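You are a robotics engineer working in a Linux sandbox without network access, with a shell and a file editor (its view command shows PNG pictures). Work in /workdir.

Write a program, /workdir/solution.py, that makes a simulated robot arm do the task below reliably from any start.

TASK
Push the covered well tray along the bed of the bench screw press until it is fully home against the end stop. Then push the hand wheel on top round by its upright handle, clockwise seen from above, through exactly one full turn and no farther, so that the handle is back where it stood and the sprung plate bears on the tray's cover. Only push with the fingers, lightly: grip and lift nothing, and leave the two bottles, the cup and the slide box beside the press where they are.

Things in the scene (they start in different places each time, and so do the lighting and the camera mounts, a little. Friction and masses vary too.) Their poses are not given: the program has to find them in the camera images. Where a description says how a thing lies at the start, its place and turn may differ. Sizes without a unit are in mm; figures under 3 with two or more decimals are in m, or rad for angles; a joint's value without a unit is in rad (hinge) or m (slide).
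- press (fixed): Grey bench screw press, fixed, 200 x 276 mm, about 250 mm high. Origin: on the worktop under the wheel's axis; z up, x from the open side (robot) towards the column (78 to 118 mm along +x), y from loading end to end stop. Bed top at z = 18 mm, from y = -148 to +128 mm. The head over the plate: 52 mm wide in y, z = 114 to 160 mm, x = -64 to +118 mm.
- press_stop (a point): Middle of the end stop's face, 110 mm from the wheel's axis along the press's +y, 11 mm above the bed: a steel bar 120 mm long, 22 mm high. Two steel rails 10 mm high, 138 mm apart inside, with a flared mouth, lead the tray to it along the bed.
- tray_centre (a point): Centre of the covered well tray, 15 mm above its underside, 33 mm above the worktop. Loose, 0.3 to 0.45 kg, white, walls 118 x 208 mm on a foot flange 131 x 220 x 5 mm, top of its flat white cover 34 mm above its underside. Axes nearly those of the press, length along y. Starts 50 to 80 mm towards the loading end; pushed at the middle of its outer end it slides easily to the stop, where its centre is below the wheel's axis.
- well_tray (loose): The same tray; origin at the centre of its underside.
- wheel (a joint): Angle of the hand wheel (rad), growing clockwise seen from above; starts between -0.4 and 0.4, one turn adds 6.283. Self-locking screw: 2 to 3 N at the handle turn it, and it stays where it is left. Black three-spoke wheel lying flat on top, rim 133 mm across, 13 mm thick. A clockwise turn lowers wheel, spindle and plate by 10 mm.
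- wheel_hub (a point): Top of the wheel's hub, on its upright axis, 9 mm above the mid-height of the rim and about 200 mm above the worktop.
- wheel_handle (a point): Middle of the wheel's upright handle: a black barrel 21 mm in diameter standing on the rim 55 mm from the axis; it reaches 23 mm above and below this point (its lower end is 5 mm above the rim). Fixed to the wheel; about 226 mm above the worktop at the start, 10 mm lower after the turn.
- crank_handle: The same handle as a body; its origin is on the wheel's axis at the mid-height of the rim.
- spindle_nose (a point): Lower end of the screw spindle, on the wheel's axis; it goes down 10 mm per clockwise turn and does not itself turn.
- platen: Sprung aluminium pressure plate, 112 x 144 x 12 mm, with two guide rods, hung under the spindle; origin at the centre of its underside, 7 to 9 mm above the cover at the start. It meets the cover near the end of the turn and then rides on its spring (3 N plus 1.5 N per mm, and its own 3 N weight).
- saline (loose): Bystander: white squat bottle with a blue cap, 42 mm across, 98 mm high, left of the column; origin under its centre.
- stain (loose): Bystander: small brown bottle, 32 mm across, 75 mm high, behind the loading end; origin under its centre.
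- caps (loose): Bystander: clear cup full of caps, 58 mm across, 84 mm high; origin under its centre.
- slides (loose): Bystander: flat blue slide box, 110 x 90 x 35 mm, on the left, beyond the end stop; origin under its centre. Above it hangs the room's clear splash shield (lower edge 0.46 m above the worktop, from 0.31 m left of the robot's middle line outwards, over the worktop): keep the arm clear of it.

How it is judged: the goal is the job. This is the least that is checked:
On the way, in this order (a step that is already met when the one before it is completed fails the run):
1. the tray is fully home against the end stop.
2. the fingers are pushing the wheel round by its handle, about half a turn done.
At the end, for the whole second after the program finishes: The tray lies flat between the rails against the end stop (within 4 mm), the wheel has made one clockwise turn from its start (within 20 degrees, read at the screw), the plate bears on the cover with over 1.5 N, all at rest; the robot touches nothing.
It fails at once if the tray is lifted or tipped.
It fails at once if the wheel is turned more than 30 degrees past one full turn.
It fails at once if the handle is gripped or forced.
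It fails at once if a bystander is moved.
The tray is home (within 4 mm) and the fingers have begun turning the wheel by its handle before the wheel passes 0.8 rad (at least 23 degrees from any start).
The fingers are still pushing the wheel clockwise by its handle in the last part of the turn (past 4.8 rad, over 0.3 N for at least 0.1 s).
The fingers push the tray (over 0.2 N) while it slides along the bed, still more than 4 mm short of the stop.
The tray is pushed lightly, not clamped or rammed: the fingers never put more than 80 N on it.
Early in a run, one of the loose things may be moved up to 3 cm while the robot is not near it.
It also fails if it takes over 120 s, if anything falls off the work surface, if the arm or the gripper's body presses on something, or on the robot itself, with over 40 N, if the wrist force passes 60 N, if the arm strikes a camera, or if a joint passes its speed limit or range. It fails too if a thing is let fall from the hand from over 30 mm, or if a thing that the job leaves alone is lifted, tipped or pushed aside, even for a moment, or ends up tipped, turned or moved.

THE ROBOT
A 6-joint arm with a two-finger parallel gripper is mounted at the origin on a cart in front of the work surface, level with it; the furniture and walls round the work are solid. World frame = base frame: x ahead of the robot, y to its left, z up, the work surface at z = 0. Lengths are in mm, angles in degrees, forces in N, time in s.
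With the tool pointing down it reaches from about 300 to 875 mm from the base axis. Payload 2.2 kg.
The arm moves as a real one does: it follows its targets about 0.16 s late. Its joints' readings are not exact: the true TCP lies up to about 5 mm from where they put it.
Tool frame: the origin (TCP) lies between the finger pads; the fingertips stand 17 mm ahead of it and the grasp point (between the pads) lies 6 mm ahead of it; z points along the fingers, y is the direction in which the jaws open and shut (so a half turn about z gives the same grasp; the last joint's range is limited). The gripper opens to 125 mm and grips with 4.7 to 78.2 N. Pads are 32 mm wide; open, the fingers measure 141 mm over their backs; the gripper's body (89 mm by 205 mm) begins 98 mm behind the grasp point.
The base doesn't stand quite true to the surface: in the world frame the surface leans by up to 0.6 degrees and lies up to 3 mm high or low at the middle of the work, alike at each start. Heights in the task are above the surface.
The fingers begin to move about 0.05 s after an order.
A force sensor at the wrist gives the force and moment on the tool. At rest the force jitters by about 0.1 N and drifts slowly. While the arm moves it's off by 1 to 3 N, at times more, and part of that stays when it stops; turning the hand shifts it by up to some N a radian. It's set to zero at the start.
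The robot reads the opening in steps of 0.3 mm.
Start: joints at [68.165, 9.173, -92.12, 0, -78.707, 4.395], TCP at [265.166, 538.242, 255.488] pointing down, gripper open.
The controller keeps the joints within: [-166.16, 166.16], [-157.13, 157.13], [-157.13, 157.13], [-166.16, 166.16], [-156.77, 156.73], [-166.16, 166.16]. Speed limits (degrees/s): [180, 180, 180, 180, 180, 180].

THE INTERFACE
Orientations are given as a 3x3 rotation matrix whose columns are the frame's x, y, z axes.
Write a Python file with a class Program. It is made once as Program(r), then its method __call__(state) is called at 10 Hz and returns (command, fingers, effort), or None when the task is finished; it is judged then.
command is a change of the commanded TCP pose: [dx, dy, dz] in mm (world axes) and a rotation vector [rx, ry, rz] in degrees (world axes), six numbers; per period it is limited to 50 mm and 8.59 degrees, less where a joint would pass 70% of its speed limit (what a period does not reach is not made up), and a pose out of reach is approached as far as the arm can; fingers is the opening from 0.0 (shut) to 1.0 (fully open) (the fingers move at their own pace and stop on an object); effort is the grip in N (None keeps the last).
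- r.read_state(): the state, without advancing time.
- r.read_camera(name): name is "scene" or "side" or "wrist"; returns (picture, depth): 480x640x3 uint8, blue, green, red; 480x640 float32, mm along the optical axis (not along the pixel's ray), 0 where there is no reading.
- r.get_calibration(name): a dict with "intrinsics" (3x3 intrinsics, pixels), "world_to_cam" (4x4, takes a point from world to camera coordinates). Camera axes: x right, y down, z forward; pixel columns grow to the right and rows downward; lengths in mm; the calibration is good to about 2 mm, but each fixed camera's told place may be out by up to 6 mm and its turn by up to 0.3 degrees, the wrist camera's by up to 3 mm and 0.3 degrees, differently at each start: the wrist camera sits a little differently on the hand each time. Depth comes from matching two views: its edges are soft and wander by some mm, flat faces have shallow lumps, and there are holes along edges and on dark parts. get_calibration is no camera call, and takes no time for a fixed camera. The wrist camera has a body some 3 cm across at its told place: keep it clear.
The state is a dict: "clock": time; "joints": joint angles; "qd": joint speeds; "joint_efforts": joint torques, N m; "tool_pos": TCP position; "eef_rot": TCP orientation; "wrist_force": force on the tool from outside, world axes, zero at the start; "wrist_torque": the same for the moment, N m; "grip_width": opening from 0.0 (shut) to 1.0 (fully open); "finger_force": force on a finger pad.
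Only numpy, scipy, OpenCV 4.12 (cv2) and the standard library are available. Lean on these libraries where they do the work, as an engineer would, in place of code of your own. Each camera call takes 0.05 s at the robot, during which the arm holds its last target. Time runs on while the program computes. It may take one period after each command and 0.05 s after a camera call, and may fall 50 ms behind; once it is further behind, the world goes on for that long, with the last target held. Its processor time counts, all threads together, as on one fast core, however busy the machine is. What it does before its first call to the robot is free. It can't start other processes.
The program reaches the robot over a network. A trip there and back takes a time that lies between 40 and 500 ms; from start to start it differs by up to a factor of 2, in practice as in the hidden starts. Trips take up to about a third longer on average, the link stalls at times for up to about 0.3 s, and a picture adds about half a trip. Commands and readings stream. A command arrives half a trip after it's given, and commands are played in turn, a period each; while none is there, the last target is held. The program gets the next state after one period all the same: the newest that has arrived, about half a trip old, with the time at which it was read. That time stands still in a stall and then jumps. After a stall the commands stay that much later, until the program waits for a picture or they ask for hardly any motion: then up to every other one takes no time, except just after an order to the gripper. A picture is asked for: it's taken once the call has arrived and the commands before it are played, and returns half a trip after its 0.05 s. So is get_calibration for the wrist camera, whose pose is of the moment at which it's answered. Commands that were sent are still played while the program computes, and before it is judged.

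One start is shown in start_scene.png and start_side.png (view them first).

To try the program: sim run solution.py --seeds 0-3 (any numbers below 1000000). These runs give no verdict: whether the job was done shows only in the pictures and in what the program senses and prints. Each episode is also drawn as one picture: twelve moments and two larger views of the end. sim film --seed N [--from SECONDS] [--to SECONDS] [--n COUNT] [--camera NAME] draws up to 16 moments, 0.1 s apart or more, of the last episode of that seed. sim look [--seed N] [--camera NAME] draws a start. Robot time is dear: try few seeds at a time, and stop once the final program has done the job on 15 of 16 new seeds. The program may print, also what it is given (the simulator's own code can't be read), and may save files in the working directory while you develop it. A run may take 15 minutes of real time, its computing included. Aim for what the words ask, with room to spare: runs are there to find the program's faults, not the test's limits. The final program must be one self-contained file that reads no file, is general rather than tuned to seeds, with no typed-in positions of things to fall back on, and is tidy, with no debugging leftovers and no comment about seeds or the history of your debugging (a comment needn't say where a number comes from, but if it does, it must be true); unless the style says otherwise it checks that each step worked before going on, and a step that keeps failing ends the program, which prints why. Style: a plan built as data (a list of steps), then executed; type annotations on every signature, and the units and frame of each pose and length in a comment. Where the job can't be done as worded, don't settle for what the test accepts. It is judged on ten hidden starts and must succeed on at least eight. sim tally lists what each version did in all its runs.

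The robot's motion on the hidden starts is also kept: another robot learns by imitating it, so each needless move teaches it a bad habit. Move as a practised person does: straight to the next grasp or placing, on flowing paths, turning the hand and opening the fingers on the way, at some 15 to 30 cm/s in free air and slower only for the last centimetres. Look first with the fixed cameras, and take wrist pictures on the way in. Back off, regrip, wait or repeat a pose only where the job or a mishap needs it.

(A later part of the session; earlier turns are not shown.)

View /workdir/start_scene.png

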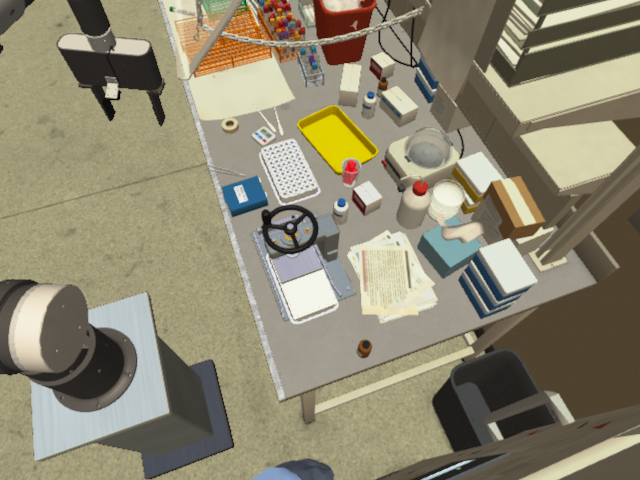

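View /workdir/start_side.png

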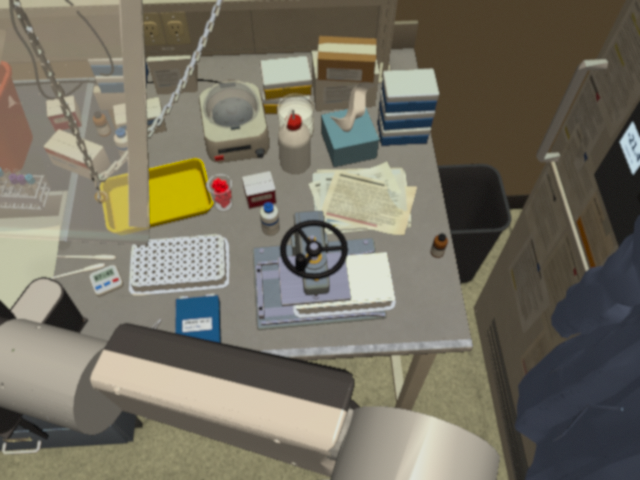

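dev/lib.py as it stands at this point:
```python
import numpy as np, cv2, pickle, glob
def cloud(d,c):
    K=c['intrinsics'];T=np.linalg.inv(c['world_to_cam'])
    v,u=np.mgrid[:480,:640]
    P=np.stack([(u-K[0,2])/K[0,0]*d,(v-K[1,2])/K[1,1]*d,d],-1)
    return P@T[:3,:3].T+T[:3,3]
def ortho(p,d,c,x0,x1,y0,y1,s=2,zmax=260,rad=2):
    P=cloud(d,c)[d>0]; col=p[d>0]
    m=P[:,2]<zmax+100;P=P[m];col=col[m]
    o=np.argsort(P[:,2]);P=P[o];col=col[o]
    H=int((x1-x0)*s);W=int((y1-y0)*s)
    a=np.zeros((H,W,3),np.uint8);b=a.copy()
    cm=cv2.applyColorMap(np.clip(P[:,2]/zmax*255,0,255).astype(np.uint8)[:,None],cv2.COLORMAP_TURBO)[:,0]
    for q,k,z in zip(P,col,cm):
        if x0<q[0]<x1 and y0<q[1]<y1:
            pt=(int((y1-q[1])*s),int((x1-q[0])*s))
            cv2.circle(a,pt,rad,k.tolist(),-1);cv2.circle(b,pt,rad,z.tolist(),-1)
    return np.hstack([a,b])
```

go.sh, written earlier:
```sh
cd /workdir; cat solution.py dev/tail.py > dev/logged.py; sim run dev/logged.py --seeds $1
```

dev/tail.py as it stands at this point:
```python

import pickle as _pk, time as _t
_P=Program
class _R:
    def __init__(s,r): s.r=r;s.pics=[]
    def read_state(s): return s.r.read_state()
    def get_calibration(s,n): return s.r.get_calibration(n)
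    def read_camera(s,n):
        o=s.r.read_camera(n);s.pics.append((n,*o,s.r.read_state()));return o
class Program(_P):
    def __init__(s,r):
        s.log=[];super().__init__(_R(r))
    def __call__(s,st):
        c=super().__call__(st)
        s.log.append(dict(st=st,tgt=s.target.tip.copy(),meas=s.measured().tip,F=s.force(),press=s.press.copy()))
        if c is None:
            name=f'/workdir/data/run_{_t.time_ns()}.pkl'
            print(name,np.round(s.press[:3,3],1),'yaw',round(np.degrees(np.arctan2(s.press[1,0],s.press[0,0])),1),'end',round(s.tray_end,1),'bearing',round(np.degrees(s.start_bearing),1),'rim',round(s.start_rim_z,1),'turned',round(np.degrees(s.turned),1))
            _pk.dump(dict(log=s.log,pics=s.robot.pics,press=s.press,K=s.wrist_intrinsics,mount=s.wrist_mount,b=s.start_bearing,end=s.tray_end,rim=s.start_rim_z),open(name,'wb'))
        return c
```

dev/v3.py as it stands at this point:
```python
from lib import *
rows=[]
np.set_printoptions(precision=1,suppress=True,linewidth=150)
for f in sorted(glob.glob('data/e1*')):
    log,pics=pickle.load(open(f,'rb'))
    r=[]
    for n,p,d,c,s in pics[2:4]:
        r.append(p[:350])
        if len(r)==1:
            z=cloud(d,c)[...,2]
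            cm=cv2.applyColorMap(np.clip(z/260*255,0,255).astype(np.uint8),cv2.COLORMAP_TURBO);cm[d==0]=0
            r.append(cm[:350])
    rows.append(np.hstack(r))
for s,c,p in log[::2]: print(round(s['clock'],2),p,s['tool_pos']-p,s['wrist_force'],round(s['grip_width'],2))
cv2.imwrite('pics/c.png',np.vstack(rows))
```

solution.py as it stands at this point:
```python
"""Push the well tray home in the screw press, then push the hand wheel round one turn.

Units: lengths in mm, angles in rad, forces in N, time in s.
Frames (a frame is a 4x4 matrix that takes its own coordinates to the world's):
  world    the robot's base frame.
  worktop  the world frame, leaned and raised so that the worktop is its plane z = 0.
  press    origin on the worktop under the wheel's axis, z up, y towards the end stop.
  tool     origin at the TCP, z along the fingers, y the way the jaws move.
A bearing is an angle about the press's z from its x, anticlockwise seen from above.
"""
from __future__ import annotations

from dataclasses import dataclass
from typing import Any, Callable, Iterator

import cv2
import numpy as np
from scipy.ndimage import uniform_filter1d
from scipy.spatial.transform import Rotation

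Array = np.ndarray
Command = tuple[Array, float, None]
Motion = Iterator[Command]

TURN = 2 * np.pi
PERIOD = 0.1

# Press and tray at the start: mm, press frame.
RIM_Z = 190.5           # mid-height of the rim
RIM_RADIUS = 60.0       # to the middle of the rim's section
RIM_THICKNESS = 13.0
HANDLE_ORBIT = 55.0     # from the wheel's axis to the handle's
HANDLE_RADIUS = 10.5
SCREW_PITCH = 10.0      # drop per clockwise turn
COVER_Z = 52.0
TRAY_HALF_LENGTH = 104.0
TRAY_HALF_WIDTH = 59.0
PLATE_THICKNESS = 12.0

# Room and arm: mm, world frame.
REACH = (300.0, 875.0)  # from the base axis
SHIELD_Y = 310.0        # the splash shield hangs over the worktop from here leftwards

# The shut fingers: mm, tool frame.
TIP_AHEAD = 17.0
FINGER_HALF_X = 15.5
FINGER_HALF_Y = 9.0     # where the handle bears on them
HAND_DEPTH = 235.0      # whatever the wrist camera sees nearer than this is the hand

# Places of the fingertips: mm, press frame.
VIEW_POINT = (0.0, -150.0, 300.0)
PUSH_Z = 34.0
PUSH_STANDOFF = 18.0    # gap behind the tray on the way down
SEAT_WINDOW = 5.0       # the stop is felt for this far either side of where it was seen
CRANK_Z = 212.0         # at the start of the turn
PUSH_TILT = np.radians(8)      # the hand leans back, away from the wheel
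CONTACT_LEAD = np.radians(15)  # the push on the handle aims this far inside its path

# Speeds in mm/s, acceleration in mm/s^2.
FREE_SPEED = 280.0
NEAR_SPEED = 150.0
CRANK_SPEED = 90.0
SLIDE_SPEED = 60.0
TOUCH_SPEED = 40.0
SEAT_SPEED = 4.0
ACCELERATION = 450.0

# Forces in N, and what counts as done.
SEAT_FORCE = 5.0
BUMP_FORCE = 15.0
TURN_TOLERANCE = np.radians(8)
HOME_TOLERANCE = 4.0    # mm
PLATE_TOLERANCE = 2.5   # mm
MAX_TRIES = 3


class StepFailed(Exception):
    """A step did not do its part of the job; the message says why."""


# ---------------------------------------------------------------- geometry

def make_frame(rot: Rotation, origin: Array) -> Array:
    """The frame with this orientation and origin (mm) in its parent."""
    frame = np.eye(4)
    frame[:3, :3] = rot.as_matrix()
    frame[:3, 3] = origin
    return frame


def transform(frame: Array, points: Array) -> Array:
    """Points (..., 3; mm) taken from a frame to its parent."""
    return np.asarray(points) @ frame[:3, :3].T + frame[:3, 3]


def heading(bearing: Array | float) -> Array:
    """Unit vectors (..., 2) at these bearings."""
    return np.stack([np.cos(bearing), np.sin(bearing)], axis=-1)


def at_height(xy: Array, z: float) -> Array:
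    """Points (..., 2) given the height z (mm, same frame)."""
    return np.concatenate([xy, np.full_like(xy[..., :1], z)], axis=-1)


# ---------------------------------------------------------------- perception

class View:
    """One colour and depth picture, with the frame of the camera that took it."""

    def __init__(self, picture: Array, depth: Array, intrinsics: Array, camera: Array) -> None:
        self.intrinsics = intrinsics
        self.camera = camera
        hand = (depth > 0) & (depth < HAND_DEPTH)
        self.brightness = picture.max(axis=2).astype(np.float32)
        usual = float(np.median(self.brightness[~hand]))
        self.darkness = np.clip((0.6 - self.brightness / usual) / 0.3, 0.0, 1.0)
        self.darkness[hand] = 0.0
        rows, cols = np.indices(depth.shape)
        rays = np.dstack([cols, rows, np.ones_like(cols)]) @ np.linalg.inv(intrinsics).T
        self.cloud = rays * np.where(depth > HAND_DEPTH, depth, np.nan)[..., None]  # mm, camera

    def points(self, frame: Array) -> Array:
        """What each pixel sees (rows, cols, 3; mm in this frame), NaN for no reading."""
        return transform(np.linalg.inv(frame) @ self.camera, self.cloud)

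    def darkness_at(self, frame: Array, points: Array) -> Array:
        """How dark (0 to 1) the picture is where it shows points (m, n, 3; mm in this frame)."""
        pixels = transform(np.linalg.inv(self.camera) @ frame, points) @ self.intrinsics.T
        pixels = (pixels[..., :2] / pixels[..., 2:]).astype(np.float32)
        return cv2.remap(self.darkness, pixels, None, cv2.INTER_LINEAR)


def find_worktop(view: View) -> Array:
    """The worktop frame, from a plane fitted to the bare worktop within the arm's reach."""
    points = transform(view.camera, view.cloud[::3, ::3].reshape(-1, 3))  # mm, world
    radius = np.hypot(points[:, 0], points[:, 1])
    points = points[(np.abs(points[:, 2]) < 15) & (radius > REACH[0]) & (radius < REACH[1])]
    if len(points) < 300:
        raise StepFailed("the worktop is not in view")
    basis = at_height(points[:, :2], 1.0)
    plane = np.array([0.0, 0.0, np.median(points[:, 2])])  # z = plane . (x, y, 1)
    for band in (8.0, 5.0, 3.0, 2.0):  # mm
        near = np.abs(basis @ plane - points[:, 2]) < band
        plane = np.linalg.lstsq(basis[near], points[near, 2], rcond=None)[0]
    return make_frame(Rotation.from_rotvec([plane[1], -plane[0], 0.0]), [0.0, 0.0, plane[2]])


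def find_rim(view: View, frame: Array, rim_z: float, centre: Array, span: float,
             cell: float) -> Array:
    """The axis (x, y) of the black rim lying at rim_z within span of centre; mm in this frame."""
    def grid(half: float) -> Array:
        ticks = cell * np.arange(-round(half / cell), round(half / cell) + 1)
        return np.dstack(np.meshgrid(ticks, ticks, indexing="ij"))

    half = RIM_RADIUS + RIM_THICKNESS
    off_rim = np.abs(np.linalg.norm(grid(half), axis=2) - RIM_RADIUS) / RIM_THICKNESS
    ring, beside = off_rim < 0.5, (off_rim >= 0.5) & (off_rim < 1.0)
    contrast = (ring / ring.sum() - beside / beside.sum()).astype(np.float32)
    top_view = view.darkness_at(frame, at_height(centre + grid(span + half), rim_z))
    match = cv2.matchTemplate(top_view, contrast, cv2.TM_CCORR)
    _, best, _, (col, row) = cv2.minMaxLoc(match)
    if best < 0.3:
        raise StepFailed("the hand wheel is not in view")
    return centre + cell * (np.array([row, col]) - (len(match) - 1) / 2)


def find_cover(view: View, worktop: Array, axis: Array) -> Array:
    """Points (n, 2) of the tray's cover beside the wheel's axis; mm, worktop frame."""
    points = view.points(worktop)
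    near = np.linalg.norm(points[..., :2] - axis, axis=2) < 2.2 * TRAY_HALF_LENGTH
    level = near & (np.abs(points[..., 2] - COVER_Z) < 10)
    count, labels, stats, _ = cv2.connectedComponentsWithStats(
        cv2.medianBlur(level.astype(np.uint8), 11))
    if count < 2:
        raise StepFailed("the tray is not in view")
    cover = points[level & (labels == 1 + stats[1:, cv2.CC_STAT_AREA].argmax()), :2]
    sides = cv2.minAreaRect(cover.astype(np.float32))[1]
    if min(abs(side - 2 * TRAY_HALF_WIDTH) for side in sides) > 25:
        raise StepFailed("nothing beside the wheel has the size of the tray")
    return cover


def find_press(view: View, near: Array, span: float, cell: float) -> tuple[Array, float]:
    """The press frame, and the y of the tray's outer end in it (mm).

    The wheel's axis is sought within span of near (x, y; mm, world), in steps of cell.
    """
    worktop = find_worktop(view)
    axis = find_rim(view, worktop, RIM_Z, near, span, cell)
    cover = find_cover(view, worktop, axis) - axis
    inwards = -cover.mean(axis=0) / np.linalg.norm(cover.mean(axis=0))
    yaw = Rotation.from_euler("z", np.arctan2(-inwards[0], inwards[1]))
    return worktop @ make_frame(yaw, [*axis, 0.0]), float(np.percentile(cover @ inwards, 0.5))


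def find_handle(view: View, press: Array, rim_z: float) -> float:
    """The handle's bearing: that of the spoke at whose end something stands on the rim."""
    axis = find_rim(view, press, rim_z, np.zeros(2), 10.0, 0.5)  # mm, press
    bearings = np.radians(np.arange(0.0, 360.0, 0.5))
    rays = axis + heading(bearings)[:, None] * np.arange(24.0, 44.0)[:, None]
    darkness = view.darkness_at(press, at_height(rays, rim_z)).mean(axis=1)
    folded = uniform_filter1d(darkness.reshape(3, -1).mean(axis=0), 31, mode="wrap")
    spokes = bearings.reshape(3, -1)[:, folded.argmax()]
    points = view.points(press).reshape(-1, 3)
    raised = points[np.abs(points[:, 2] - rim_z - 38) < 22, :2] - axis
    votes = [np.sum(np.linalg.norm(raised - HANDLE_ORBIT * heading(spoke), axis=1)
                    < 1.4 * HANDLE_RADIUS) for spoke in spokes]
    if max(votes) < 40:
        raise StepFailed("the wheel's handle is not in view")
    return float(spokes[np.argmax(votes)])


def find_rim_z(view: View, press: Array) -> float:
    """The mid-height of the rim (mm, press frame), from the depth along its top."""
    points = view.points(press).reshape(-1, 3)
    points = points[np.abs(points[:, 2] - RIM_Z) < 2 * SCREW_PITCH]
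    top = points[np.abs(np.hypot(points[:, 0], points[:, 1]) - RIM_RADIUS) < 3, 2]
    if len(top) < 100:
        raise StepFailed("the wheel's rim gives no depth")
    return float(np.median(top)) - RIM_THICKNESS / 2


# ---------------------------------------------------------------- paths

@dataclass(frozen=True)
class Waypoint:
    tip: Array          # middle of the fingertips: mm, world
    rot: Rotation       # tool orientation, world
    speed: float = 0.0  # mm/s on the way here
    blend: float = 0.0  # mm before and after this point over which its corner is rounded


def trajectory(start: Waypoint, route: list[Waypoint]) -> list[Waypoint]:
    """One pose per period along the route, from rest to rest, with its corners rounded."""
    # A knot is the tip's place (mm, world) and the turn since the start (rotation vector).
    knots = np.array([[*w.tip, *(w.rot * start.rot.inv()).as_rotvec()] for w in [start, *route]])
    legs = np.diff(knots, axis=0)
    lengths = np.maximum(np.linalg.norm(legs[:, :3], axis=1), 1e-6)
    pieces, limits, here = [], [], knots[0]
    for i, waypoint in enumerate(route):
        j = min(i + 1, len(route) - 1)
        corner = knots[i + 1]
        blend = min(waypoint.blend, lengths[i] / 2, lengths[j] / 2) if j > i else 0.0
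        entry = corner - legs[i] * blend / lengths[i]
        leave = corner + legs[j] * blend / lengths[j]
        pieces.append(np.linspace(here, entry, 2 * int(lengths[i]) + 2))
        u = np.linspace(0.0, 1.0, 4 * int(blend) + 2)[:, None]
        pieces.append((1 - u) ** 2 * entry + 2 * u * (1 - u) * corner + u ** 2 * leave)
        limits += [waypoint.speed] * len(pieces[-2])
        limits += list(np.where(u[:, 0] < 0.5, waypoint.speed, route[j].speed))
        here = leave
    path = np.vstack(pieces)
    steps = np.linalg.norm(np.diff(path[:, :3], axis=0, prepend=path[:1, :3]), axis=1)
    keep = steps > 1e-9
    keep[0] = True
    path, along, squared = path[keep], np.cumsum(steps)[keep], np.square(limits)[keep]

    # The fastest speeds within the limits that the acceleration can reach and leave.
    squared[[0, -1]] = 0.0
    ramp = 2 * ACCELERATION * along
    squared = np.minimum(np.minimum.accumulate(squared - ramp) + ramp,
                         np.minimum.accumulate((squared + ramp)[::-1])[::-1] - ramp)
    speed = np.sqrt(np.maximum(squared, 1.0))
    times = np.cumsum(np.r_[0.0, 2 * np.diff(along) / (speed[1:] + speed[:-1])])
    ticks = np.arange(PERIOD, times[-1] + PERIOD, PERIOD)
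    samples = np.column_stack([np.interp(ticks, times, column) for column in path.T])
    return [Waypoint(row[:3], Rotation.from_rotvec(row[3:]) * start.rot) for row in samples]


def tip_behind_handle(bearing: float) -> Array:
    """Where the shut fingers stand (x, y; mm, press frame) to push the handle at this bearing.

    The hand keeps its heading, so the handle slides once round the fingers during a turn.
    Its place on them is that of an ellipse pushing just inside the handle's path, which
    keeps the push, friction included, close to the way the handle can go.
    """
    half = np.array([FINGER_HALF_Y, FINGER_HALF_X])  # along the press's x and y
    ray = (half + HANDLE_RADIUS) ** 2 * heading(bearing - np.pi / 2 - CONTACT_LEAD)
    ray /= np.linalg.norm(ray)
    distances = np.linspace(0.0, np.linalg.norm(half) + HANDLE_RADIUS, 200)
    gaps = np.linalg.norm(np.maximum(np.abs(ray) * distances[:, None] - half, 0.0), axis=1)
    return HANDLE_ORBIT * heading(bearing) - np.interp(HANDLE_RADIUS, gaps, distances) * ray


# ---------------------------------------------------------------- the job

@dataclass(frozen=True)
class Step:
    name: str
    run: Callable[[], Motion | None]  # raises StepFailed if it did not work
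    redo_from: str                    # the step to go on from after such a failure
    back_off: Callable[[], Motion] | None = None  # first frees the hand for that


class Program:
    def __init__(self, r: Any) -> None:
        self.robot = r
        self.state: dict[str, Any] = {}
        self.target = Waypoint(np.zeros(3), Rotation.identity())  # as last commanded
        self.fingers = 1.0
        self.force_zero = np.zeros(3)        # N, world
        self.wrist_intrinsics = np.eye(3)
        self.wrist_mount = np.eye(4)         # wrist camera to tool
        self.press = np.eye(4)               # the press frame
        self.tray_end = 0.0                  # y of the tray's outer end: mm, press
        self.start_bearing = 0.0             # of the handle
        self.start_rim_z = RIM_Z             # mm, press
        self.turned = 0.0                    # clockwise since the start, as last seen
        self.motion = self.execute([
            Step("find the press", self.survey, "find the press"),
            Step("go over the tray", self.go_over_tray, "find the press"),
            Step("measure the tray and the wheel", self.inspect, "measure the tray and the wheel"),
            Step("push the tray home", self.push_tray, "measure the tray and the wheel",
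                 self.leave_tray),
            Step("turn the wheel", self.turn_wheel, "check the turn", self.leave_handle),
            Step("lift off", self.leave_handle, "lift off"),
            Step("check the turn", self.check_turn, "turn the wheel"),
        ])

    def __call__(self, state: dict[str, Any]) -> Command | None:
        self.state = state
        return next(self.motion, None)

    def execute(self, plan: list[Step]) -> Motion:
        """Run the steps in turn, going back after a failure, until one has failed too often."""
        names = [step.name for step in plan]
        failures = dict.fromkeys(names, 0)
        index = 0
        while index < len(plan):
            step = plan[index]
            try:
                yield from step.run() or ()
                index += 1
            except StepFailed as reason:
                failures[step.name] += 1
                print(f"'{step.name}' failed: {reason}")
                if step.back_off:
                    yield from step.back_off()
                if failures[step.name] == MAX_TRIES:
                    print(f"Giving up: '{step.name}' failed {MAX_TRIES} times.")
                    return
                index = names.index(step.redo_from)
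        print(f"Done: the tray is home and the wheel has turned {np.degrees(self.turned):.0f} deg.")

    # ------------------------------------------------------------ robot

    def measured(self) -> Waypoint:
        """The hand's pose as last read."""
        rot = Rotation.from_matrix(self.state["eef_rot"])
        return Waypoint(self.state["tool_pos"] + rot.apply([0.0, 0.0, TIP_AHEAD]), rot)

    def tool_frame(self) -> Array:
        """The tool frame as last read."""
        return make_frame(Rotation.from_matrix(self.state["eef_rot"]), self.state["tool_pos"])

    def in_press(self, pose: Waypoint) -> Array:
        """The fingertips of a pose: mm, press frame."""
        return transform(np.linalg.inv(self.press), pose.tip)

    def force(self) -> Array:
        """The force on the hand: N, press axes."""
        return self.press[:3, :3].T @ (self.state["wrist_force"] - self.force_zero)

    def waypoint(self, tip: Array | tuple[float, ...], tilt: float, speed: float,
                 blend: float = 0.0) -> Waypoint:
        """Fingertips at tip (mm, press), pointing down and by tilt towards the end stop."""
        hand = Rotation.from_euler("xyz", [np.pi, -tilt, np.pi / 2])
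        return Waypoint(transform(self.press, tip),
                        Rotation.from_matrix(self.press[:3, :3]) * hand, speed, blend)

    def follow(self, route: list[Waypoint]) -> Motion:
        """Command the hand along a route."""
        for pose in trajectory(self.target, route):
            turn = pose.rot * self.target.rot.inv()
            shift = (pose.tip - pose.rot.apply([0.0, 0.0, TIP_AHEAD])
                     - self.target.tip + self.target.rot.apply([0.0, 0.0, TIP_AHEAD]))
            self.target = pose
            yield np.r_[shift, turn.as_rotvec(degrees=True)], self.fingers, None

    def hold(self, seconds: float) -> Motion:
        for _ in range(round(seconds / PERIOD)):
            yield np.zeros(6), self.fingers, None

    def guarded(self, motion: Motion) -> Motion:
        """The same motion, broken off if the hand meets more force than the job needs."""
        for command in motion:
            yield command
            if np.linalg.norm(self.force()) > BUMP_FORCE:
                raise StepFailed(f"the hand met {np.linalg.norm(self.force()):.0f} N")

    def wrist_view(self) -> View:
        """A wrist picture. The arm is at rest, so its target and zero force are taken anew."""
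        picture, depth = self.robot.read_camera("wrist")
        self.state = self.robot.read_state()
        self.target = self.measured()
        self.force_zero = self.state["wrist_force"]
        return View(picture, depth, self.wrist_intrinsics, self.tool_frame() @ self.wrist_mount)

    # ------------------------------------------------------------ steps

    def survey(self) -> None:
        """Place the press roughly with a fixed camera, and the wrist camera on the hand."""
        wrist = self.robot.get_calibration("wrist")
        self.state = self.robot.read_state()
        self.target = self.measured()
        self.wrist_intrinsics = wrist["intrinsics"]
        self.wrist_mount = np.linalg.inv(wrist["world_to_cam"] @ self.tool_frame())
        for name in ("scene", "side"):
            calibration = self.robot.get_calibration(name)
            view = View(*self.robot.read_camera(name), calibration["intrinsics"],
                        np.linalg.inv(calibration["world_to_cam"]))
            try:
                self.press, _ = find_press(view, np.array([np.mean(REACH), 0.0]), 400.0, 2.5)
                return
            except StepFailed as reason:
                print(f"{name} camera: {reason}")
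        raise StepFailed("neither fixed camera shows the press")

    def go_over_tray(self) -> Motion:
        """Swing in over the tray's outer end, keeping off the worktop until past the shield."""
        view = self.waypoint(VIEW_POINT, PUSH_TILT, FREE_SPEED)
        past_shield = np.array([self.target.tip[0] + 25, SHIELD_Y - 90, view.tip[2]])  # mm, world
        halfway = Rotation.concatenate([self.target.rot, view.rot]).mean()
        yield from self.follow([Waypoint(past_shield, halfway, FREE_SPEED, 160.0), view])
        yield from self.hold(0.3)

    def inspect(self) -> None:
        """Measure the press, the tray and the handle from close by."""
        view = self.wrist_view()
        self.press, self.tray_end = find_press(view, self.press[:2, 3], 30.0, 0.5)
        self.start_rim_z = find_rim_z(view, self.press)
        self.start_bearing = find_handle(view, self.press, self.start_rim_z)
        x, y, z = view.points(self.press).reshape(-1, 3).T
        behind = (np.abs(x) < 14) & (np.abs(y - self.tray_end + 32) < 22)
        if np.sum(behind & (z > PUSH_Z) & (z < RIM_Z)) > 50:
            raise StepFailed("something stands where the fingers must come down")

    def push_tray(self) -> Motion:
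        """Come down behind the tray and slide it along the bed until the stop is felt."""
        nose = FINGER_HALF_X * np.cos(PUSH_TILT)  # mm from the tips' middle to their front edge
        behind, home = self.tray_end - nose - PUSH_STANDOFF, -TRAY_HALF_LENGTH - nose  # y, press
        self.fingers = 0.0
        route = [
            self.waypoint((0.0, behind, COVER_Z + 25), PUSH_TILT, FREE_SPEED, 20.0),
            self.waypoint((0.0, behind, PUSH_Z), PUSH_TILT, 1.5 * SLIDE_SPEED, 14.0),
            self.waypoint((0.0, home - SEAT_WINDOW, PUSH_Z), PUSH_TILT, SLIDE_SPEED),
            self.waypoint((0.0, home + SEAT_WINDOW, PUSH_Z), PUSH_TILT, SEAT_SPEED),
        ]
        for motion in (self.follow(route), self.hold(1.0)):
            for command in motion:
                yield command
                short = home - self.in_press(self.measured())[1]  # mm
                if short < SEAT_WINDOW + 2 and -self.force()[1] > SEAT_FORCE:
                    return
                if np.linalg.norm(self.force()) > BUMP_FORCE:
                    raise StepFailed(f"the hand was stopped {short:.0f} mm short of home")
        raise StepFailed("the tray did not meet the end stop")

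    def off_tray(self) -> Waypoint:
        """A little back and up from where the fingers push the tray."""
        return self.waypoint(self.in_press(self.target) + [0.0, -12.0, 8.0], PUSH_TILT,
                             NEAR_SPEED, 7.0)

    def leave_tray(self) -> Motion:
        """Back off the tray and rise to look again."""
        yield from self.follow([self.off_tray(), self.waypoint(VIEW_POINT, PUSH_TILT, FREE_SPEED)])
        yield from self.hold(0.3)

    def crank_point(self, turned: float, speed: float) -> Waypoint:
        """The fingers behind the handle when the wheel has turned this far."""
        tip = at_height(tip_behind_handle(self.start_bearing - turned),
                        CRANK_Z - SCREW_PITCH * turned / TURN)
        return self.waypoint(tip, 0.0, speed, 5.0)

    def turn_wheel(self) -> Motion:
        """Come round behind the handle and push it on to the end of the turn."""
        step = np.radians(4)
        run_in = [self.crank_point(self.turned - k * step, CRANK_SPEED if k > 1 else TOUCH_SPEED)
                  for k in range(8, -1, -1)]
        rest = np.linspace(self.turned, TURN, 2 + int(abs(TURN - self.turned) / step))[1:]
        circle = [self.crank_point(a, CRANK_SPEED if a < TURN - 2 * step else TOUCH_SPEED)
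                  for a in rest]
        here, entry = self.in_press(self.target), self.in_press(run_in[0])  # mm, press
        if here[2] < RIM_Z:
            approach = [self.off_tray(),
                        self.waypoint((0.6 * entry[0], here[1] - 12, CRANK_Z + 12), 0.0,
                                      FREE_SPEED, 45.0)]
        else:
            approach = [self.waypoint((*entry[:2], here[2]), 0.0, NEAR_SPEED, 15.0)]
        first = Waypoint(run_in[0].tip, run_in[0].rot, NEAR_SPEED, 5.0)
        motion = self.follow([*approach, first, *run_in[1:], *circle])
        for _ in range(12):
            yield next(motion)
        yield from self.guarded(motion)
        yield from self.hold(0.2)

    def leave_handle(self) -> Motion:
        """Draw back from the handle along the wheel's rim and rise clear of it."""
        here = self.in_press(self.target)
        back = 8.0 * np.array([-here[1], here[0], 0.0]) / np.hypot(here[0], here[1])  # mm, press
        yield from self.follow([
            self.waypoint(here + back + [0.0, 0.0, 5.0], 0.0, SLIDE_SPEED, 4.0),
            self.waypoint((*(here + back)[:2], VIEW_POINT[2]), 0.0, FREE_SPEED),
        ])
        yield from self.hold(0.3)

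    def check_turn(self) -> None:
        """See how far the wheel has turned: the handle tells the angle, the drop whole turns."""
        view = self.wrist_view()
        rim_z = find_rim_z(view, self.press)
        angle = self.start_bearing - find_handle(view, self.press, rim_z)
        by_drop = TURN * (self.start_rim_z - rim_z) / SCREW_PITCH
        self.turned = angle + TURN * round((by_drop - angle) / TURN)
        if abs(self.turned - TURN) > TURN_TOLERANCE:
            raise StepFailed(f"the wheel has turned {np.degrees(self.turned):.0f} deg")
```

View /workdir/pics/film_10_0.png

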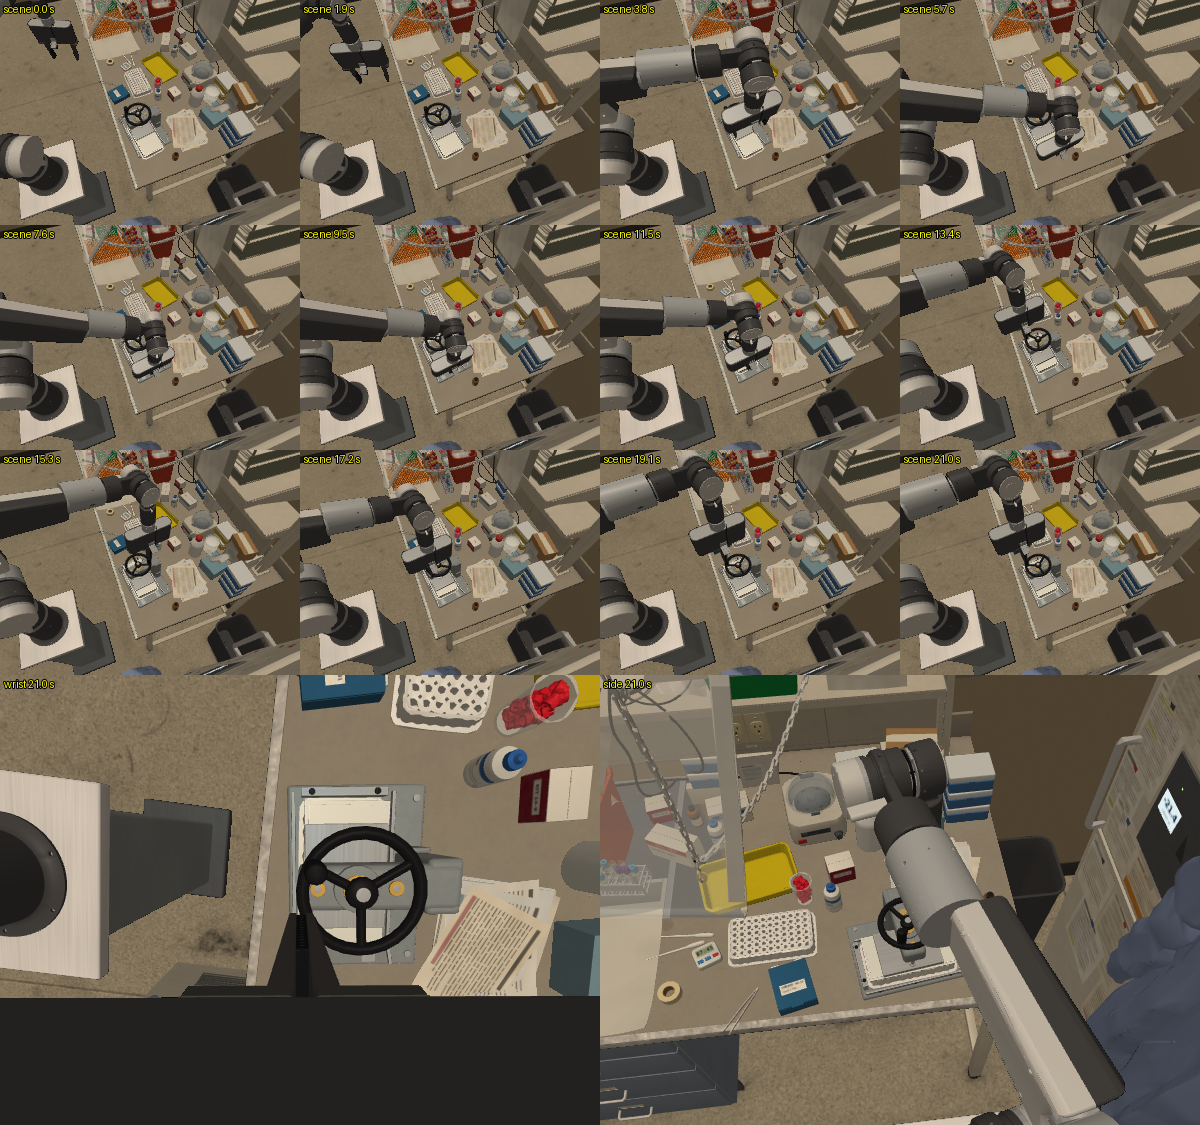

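```bash
cd /workdir; python3 - <<'E'
s=open('solution.py').read()
a=s.index("# ---------------------------------------------------------------- the job")
s=s[:a]+'''# ---------------------------------------------------------------- the job

@dataclass(frozen=True)
class Step:
    name: str
    run: Callable[[], Motion | None]              # raises StepFailed if it did not work
    redo_from: str | None = None                  # the step to go on from then; None gives up
    back_off: Callable[[], Motion] | None = None  # frees the hand after a failure


class Program:
    def __init__(self, r: Any) -> None:
        self.robot = r
        self.state: dict[str, Any] = {}
        self.target = Waypoint(np.zeros(3), Rotation.identity())  # as last commanded
        self.fingers = 1.0
        self.force_zero = np.zeros(3)  # N, world
        self.wrist_intrinsics = np.eye(3)
        self.wrist_mount = np.eye(4)   # the wrist camera's frame in the tool frame
        self.view: View | None = None  # the last wrist picture
        self.press = np.eye(4)         # the press frame
        self.tray_end = 0.0            # y of the tray's outer end: mm, press
        self.start_bearing = 0.0       # of the handle
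        self.start_rim_z = RIM_Z       # mm, press
        self.turned = 0.0              # clockwise since the start, as last seen
        self.motion = self.execute(self.plan())

    def __call__(self, state: dict[str, Any]) -> Command | None:
        self.state = state
        return next(self.motion, None)

    def plan(self) -> list[Step]:
        return [
            Step("find the press", self.survey, redo_from="find the press"),
            Step("go over the tray", self.go_over_tray),
            Step("look at the tray", self.look_at_tray, redo_from="look at the tray"),
            Step("push the tray home", self.push_tray, redo_from="look at the tray",
                 back_off=self.free_from_tray),
            Step("turn the wheel", self.turn_wheel, redo_from="look at the wheel",
                 back_off=self.free_from_handle),
            Step("lift off", self.lift_off),
            Step("look at the wheel", self.look_at_wheel, redo_from="look at the wheel"),
            Step("check the turn", self.check_turn, redo_from="turn the wheel"),
            Step("check the press", self.check_press),
        ]

    def execute(self, plan: list[Step]) -> Motion:
        """Run the steps in turn, going back after a failure, until one has failed too often."""
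        names = [step.name for step in plan]
        failures = dict.fromkeys(names, 0)
        index = 0
        while index < len(plan):
            step = plan[index]
            try:
                yield from step.run() or ()
                index += 1
            except StepFailed as reason:
                failures[step.name] += 1
                print(f"'{step.name}' failed: {reason}")
                if step.back_off:
                    yield from step.back_off()
                if step.redo_from is None or failures[step.name] == MAX_TRIES:
                    print(f"Giving up at '{step.name}': {reason}")
                    return
                index = names.index(step.redo_from)
        print(f"Done: the tray is home, the wheel has turned {np.degrees(self.turned):.0f} deg "
              "and the plate is on the cover.")

    # ------------------------------------------------------------ robot

    def tool_frame(self) -> Array:
        """The tool frame as last read."""
        return make_frame(Rotation.from_matrix(self.state["eef_rot"]), self.state["tool_pos"])

    def measured(self) -> Waypoint:
        """The hand's pose as last read."""
        return Waypoint(transform(self.tool_frame(), FINGERTIPS),
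                        Rotation.from_matrix(self.state["eef_rot"]))

    def in_press(self, pose: Waypoint) -> Array:
        """The fingertips of a pose: mm, press frame."""
        return transform(np.linalg.inv(self.press), pose.tip)

    def force(self) -> Array:
        """The force on the hand: N, press axes."""
        return self.press[:3, :3].T @ (self.state["wrist_force"] - self.force_zero)

    def waypoint(self, tip: Array | tuple[float, ...], tilt: float, speed: float,
                 blend: float = 0.0) -> Waypoint:
        """Fingertips at tip (mm, press), pointing down and by tilt towards the end stop."""
        hand = Rotation.from_euler("xyz", [np.pi, -tilt, np.pi / 2])
        return Waypoint(transform(self.press, tip),
                        Rotation.from_matrix(self.press[:3, :3]) * hand, speed, blend)

    def follow(self, route: list[Waypoint], dwell: float) -> Motion:
        """Command the hand along a route, then give it dwell seconds to catch up."""
        poses = trajectory(self.target, route)
        for pose in poses + poses[-1:] * round(dwell / PERIOD):
            shift = pose.tcp() - self.target.tcp()
            turn = (pose.rot * self.target.rot.inv()).as_rotvec(degrees=True)
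            self.target = pose
            yield np.r_[shift, turn], self.fingers, None

    def wrist_view(self) -> View:
        """A wrist picture. The arm is at rest, so its target and zero force are taken anew."""
        picture, depth = self.robot.read_camera("wrist")
        self.state = self.robot.read_state()
        self.target = self.measured()
        self.force_zero = self.state["wrist_force"]
        return View(picture, depth, self.wrist_intrinsics, self.tool_frame() @ self.wrist_mount)

    # ------------------------------------------------------------ looking

    def survey(self) -> None:
        """Place the wrist camera on the hand, and the press roughly with a fixed camera."""
        wrist = self.robot.get_calibration("wrist")
        self.state = self.robot.read_state()
        self.target = self.measured()
        self.wrist_intrinsics = wrist["intrinsics"]
        self.wrist_mount = np.linalg.inv(wrist["world_to_cam"] @ self.tool_frame())
        ahead = np.array([np.mean(REACH), 0.0])  # mm, world: the middle of the arm's reach
        for name in ("scene", "side"):
            calibration = self.robot.get_calibration(name)
            view = View(*self.robot.read_camera(name), calibration["intrinsics"],
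                        np.linalg.inv(calibration["world_to_cam"]))
            try:
                self.press, _ = find_press(view, ahead, span=400.0, cell=2.5)
                return
            except StepFailed as reason:
                print(f"{name} camera: {reason}")
        raise StepFailed("neither fixed camera shows the press")

    def go_over_tray(self) -> Motion:
        """Swing in over the tray's outer end, keeping off the worktop until past the shield."""
        view = self.waypoint(VIEW_POINT, PUSH_TILT, FREE_SPEED)
        past_shield = np.array([self.target.tip[0] + 25, SHIELD_Y - 90, view.tip[2]])  # mm, world
        halfway = Rotation.concatenate([self.target.rot, view.rot]).mean()
        yield from self.follow([Waypoint(past_shield, halfway, FREE_SPEED, 160.0), view], SETTLE)

    def look_at_tray(self) -> None:
        """Measure the press, the tray and the handle from close by."""
        view = self.wrist_view()
        self.press, self.tray_end = find_press(view, self.press[:2, 3], span=30.0, cell=0.5)
        self.start_rim_z = find_rim_z(view, self.press)
        self.start_bearing = find_handle(view, self.press, self.start_rim_z)
        landing = self.tray_end - PUSH_NOSE - PUSH_STANDOFF  # y of the fingertips: mm, press
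        in_the_way = points_in_box(view, self.press, (-14.0, landing - 20, PUSH_Z),
                                   (14.0, landing + 20, RIM_Z))
        if len(in_the_way) > 50:
            raise StepFailed("something stands where the fingers must come down")

    def look_at_wheel(self) -> None:
        """See how far the wheel has turned: the handle tells the angle, the drop whole turns."""
        self.view = self.wrist_view()
        rim_z = find_rim_z(self.view, self.press)
        angle = self.start_bearing - find_handle(self.view, self.press, rim_z)
        by_drop = TURN * (self.start_rim_z - rim_z) / SCREW_PITCH
        self.turned = angle + TURN * round((by_drop - angle) / TURN)

    def check_turn(self) -> None:
        if self.turned < TURN - TURN_TOLERANCE:
            raise StepFailed(f"the wheel has turned only {np.degrees(self.turned):.0f} deg")

    def check_press(self) -> None:
        """Check what cannot be put right by more turning."""
        if self.turned > TURN + TURN_TOLERANCE:
            raise StepFailed(f"the wheel has gone on to {np.degrees(self.turned):.0f} deg")
        short, gap = measure_seating(self.view, self.press)
        if short > HOME_TOLERANCE:
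            raise StepFailed(f"the tray lies {short:.0f} mm short of the end stop")
        if gap > PLATE_TOLERANCE:
            raise StepFailed(f"the plate hangs {gap:.0f} mm above the cover")

    # ------------------------------------------------------------ the tray

    def push_tray(self) -> Motion:
        """Come down behind the tray and slide it along the bed until the stop is felt."""
        landing = self.tray_end - PUSH_NOSE - PUSH_STANDOFF  # y of the fingertips: mm, press
        home = -TRAY_HALF_LENGTH - PUSH_NOSE                 # likewise
        route = [
            self.waypoint((0.0, landing, COVER_Z + 25), PUSH_TILT, FREE_SPEED, 20.0),
            self.waypoint((0.0, landing, PUSH_Z), PUSH_TILT, CRANK_SPEED, 14.0),
            self.waypoint((0.0, home - SEAT_BEFORE, PUSH_Z), PUSH_TILT, SLIDE_SPEED),
            self.waypoint((0.0, home + SEAT_BEYOND, PUSH_Z), PUSH_TILT, SEAT_SPEED),
        ]
        self.fingers = 0.0
        for command in self.follow(route, 1.0):
            yield command
            short = home - self.in_press(self.measured())[1]  # mm
            if short < SEAT_BEFORE + 2 and -self.force()[1] > SEAT_FORCE:
                return
            if np.linalg.norm(self.force()) > BUMP_FORCE:
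                raise StepFailed(f"the hand was stopped {short:.0f} mm short of home")
        raise StepFailed("the tray did not meet the end stop")

    def off_tray(self) -> Waypoint:
        """A little back and up from where the fingers are on the tray."""
        tip = self.in_press(self.measured()) + [0.0, -10.0, 6.0]  # mm, press
        return self.waypoint(tip, PUSH_TILT, NEAR_SPEED, 6.0)

    def free_from_tray(self) -> Motion:
        """Back off the tray and rise to look again."""
        self.fingers = 0.0
        view = self.waypoint(VIEW_POINT, PUSH_TILT, FREE_SPEED)
        yield from self.follow([self.off_tray(), view], SETTLE)

    # ------------------------------------------------------------ the wheel

    def crank_point(self, turned: float, speed: float) -> Waypoint:
        """The fingers behind the handle when the wheel has turned this far."""
        tip = at_height(tip_behind_handle(self.start_bearing - turned),
                        CRANK_Z - SCREW_PITCH * turned / TURN)  # mm, press
        return self.waypoint(tip, 0.0, speed, 5.0)

    def turn_wheel(self) -> Motion:
        """Come round behind the handle and push it on to the end of the turn."""
        angles = np.arange(TURN, self.turned - RUN_IN, -np.radians(4))[::-1]
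        gentle = np.minimum(np.abs(angles - self.turned), TURN - angles) < np.radians(6)
        entry = self.crank_point(angles[0], NEAR_SPEED)
        circle = [self.crank_point(angle, TOUCH_SPEED if slow else CRANK_SPEED)
                  for angle, slow in zip(angles[1:], gentle[1:])]
        here, there = self.in_press(self.measured()), self.in_press(entry)  # mm, press
        if here[2] < RIM_Z:  # still at the tray: rise outside the rim
            approach = [self.off_tray(), self.waypoint(
                (0.6 * there[0], here[1] - 10, CRANK_Z + 12), 0.0, FREE_SPEED, 45.0)]
        else:
            approach = [self.waypoint((*there[:2], here[2]), 0.0, NEAR_SPEED, 15.0)]
        for command in self.follow([*approach, entry, *circle], 0.2):
            yield command
            force = np.linalg.norm(self.force())
            if force > BUMP_FORCE and self.in_press(self.measured())[2] > COVER_Z:
                raise StepFailed(f"the hand met {force:.0f} N")

    def leave_handle(self, pose: Waypoint) -> Motion:
        """Draw back from this pose along the wheel's rim and rise clear of the handle."""
        x, y, z = self.in_press(pose)                              # mm, press
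        back = np.array([x, y]) + 8.0 * np.array([-y, x]) / np.hypot(x, y)  # likewise
        yield from self.follow([self.waypoint((*back, z + 5), 0.0, NEAR_SPEED, 4.0),
                                self.waypoint((*back, VIEW_POINT[2]), 0.0, FREE_SPEED)], SETTLE)

    def lift_off(self) -> Motion:
        """Leave the handle at the end of the turn."""
        return self.leave_handle(self.target)

    def free_from_handle(self) -> Motion:
        """Leave the handle from where the hand was stopped."""
        return self.leave_handle(self.measured())
'''
s=s.replace('''corner is rounded

''','''corner is rounded

    def tcp(self) -> Array:
        """The TCP of this pose: mm, world."""
        return self.tip - self.rot.apply(FINGERTIPS)

''',1)
s=s.replace("TIP_AHEAD = 17.0\n","FINGERTIPS = (0.0, 0.0, 17.0)\n")
s=s.replace("FINGER_HALF_X = 15.5","FINGER_HALF_X = 14.0")
s=s.replace('''SEAT_WINDOW = 5.0       # the stop is felt for this far either side of where it was seen
''','''PUSH_NOSE = 11.5        # from the tips' middle to the tray's end while they push it
SEAT_BEFORE = 3.0       # the stop is felt for from this far before its place as seen
SEAT_BEYOND = 6.0       # to this far beyond it
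''')
s=s.replace('''inside its path
''','''inside its path
RUN_IN = np.radians(32)        # the fingers join their circle this far behind the handle
''',1)
s=s.replace("SEAT_SPEED = 4.0","SEAT_SPEED = 5.0").replace("SEAT_FORCE = 5.0","SEAT_FORCE = 4.5")
s=s.replace("ACCELERATION = 450.0\n","ACCELERATION = 450.0\nSETTLE = 0.3            # s for the arm to come to rest before a wrist picture\n")
s=s.replace('''def find_worktop(''','''def points_in_box(view: View, frame: Array, low: tuple[float, ...],
                  high: tuple[float, ...]) -> Array:
    """The points (n, 3) seen between two corners of a box; all mm in this frame."""
    points = view.points(frame).reshape(-1, 3)
    return points[np.all((points > low) & (points < high), axis=1)]


def find_worktop(''',1)
s=s.replace('''# ---------------------------------------------------------------- paths''','''def measure_seating(view: View, press: Array) -> tuple[float, float]:
    """How far the tray is short of the stop and the plate above its cover (mm)."""
    cover = points_in_box(view, press, (-45.0, PLATE_HALF_LENGTH + 8, COVER_Z - 6),
                          (45.0, TRAY_HALF_LENGTH + 10, COVER_Z + 6))
    plate = points_in_box(view, press, (-50.0, PLATE_HALF_LENGTH - 35, COVER_Z + 6),
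                          (50.0, PLATE_HALF_LENGTH - 5, COVER_Z + 30))
    if min(len(cover), len(plate)) < 100:
        raise StepFailed("the tray and the plate are not in view at the end stop")
    return (TRAY_HALF_LENGTH - float(np.percentile(cover[:, 1], 99)),
            float(np.median(plate[:, 2]) - np.median(cover[:, 2])) - PLATE_THICKNESS)


# ---------------------------------------------------------------- paths''')
s=s.replace("PLATE_THICKNESS = 12.0","PLATE_HALF_LENGTH = 72.0\nPLATE_THICKNESS = 12.0")
s=s.replace('''rise to look again."""
        self.fingers = 0.0
''','''rise to look again."""
''')
open('solution.py','w').write(s)

t=open('dev/tail.py').read()
t=t.replace("            name=f","            if s.view is not None: print('seating',np.round(measure_seating(s.view,s.press),1),'drop',round(s.start_rim_z-find_rim_z(s.view,s.press),1),'t',round(st['clock'],1))\n            s.robot.read_camera('scene');s.robot.read_camera('side')\n            name=f")
t=t.replace("_pk.dump(dict(","_pk.dump(dict(turned=s.turned,cal={n:s.robot.get_calibration(n) for n in('scene','side')},")
open('dev/tail.py','w').write(t)
E
cat > dev/st.py <<'E'
import sys;sys.path.insert(0,'/workdir')
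from lib import *
import solution as S
n=int(sys.argv[1]);ims=[]
for f in sorted(glob.glob('data/run_*'))[-n:]:
    o=pickle.load(open(f,'rb'));I=np.linalg.inv(o['press']);L=o['log']
    m=S.transform(I,np.array([l['meas'] for l in L]));t=S.transform(I,np.array([l['tgt'] for l in L]));F=np.array([l['F'] for l in L]);c=np.array([l['st']['clock'] for l in L])
    low=(m[:,2]<40);seat=low&(m[:,1]>-123)
    k=np.where(seat&(-F[:,1]>3))[0]
    w=(abs(m[:,2]-207)<7)&(np.hypot(m[:,0],m[:,1])<80)
    _,p,d,_s=o['pics'][0];cal=o['cal']['scene']
    P,e=S.find_press(S.View(p,d,cal['intrinsics'],np.linalg.inv(cal['world_to_cam'])),np.array([587.,0]),400,2.5)
    yaw=lambda P:np.degrees(np.arctan2(P[1,0],P[0,0]))
    sl=low&(m[:,1]>-150)&(m[:,1]<-120)
    print(f[-12:-4],f"contact y {m[k[0],1]:.1f} max y {m[low,1].max():.1f} cmd {t[t[:,2]<36,1].max():.1f} slideF {np.median(-F[sl,1]):.1f} seatF {np.linalg.norm(F[seat],axis=1).max():.1f} wheelF {np.linalg.norm(F[w],axis=1).max():.1f} turned {np.degrees(o['turned']):.1f} b {np.degrees(o['b']):.0f} end scene {e:.0f} wrist {o['end']:.0f} dyaw {yaw(P)-yaw(o['press']):.1f} dpos {np.round(P[:2,3]-o['press'][:2,3])} T {c[-1]:.1f}")
    q=[x for x in o['pics'] if x[0]=='scene'][-1][1]
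    ims.append(cv2.resize(np.dstack([p[...,1],p[...,1],q[...,1]])[120:400,190:440],None,fx=1.6,fy=1.6))
while len(ims)%4: ims.append(ims[0]*0)
cv2.imwrite('pics/c.png',np.vstack([np.hstack(ims[i:i+4]) for i in range(0,len(ims),4)]))
E
bash dev/go.sh 1-4; python3 dev/st.py 4
```

```text
seed 1: ran (21.29 s, 0.28 s of it while the program computed)
  peaks (forces smoothed over 0.04 s; joint_speed as a share of its limit): {'wrist_N': 8.77, 'joint_speed': 0.33}
  printed:
    Done: the tray is home, the wheel has turned 356 deg and the plate is on the cover.
    seating [-2.4  2. ] drop 7.9 t 18.2
    /workdir/data/run_1799218014493894420.pkl [540.   82.    3.7] yaw 7.2 end -167.9 bearing 130.0 rim 189.0 turned 356.0
seed 2: ran (20.34 s, 0.27 s of it while the program computed)
  peaks (forces smoothed over 0.04 s; joint_speed as a share of its limit): {'wrist_N': 8.2, 'joint_speed': 0.31}
  printed:
    Done: the tray is home, the wheel has turned 359 deg and the plate is on the cover.
    seating [-0.  2.] drop 8.1 t 17.7
    /workdir/data/run_1799218014141990118.pkl [520.    1.    0.8] yaw -5.6 end -162.1 bearing 136.0 rim 190.6 turned 359.0
seed 3: ran (21.07 s, 0.28 s of it while the program computed)
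  peaks (forces smoothed over 0.04 s; joint_speed as a share of its limit): {'wrist_N': 9.22, 'joint_speed': 0.32}
  printed:
    Done: the tray is home, the wheel has turned 360 deg and the plate is on the cover.
    seating [-2.6  2. ] drop 8.5 t 18.0
    /workdir/data/run_1799218013407672843.pkl [505.5  72.    4.1] yaw 0.8 end -169.0 bearing 121.5 rim 189.5 turned 360.5
seed 4: ran (20.22 s, 0.26 s of it while the program computed)
  peaks (forces smoothed over 0.04 s; joint_speed as a share of its limit): {'wrist_N': 9.22, 'joint_speed': 0.31}
  printed:
    Done: the tray is home, the wheel has turned 360 deg and the plate is on the cover.
    seating [-2.3  1.8] drop 8.4 t 17.7
    /workdir/data/run_1799218014831171521.pkl [5.375e+02 1.850e+01 3.000e-01] yaw -7.5 end -169.7 bearing 115.0 rim 189.3 turned 360.0
seed 1 drawn, picture: /workdir/pics/film_14_1.png
seed 2 drawn, picture: /workdir/pics/film_14_2.png
seed 3 drawn, picture: /workdir/pics/film_14_3.png
seed 4 drawn, picture: /workdir/pics/film_14_4.png
4 run
07672843 contact y -116.2 max y -115.6 cmd -112.4 slideF 1.1 seatF 9.2 wheelF 4.6 turned 360.5 b 122 end scene -171 wrist -169 dyaw -0.5 dpos [-3.  6.] T 18.0
41990118 contact y -114.5 max y -114.1 cmd -111.3 slideF 1.5 seatF 8.8 wheelF 5.2 turned 359.0 b 136 end scene -163 wrist -162 dyaw -0.5 dpos [-8. 14.] T 17.7
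93894420 contact y -114.5 max y -114.0 cmd -110.8 slideF 0.6 seatF 8.8 wheelF 5.6 turned 356.0 b 130 end scene -170 wrist -168 dyaw -1.9 dpos [2. 8.] T 18.2
31171521 contact y -116.2 max y -115.9 cmd -112.6 slideF 0.7 seatF 9.1 wheelF 5.1 turned 360.0 b 115 end scene -169 wrist -170 dyaw -0.4 dpos [-8.  2.] T 17.7
```

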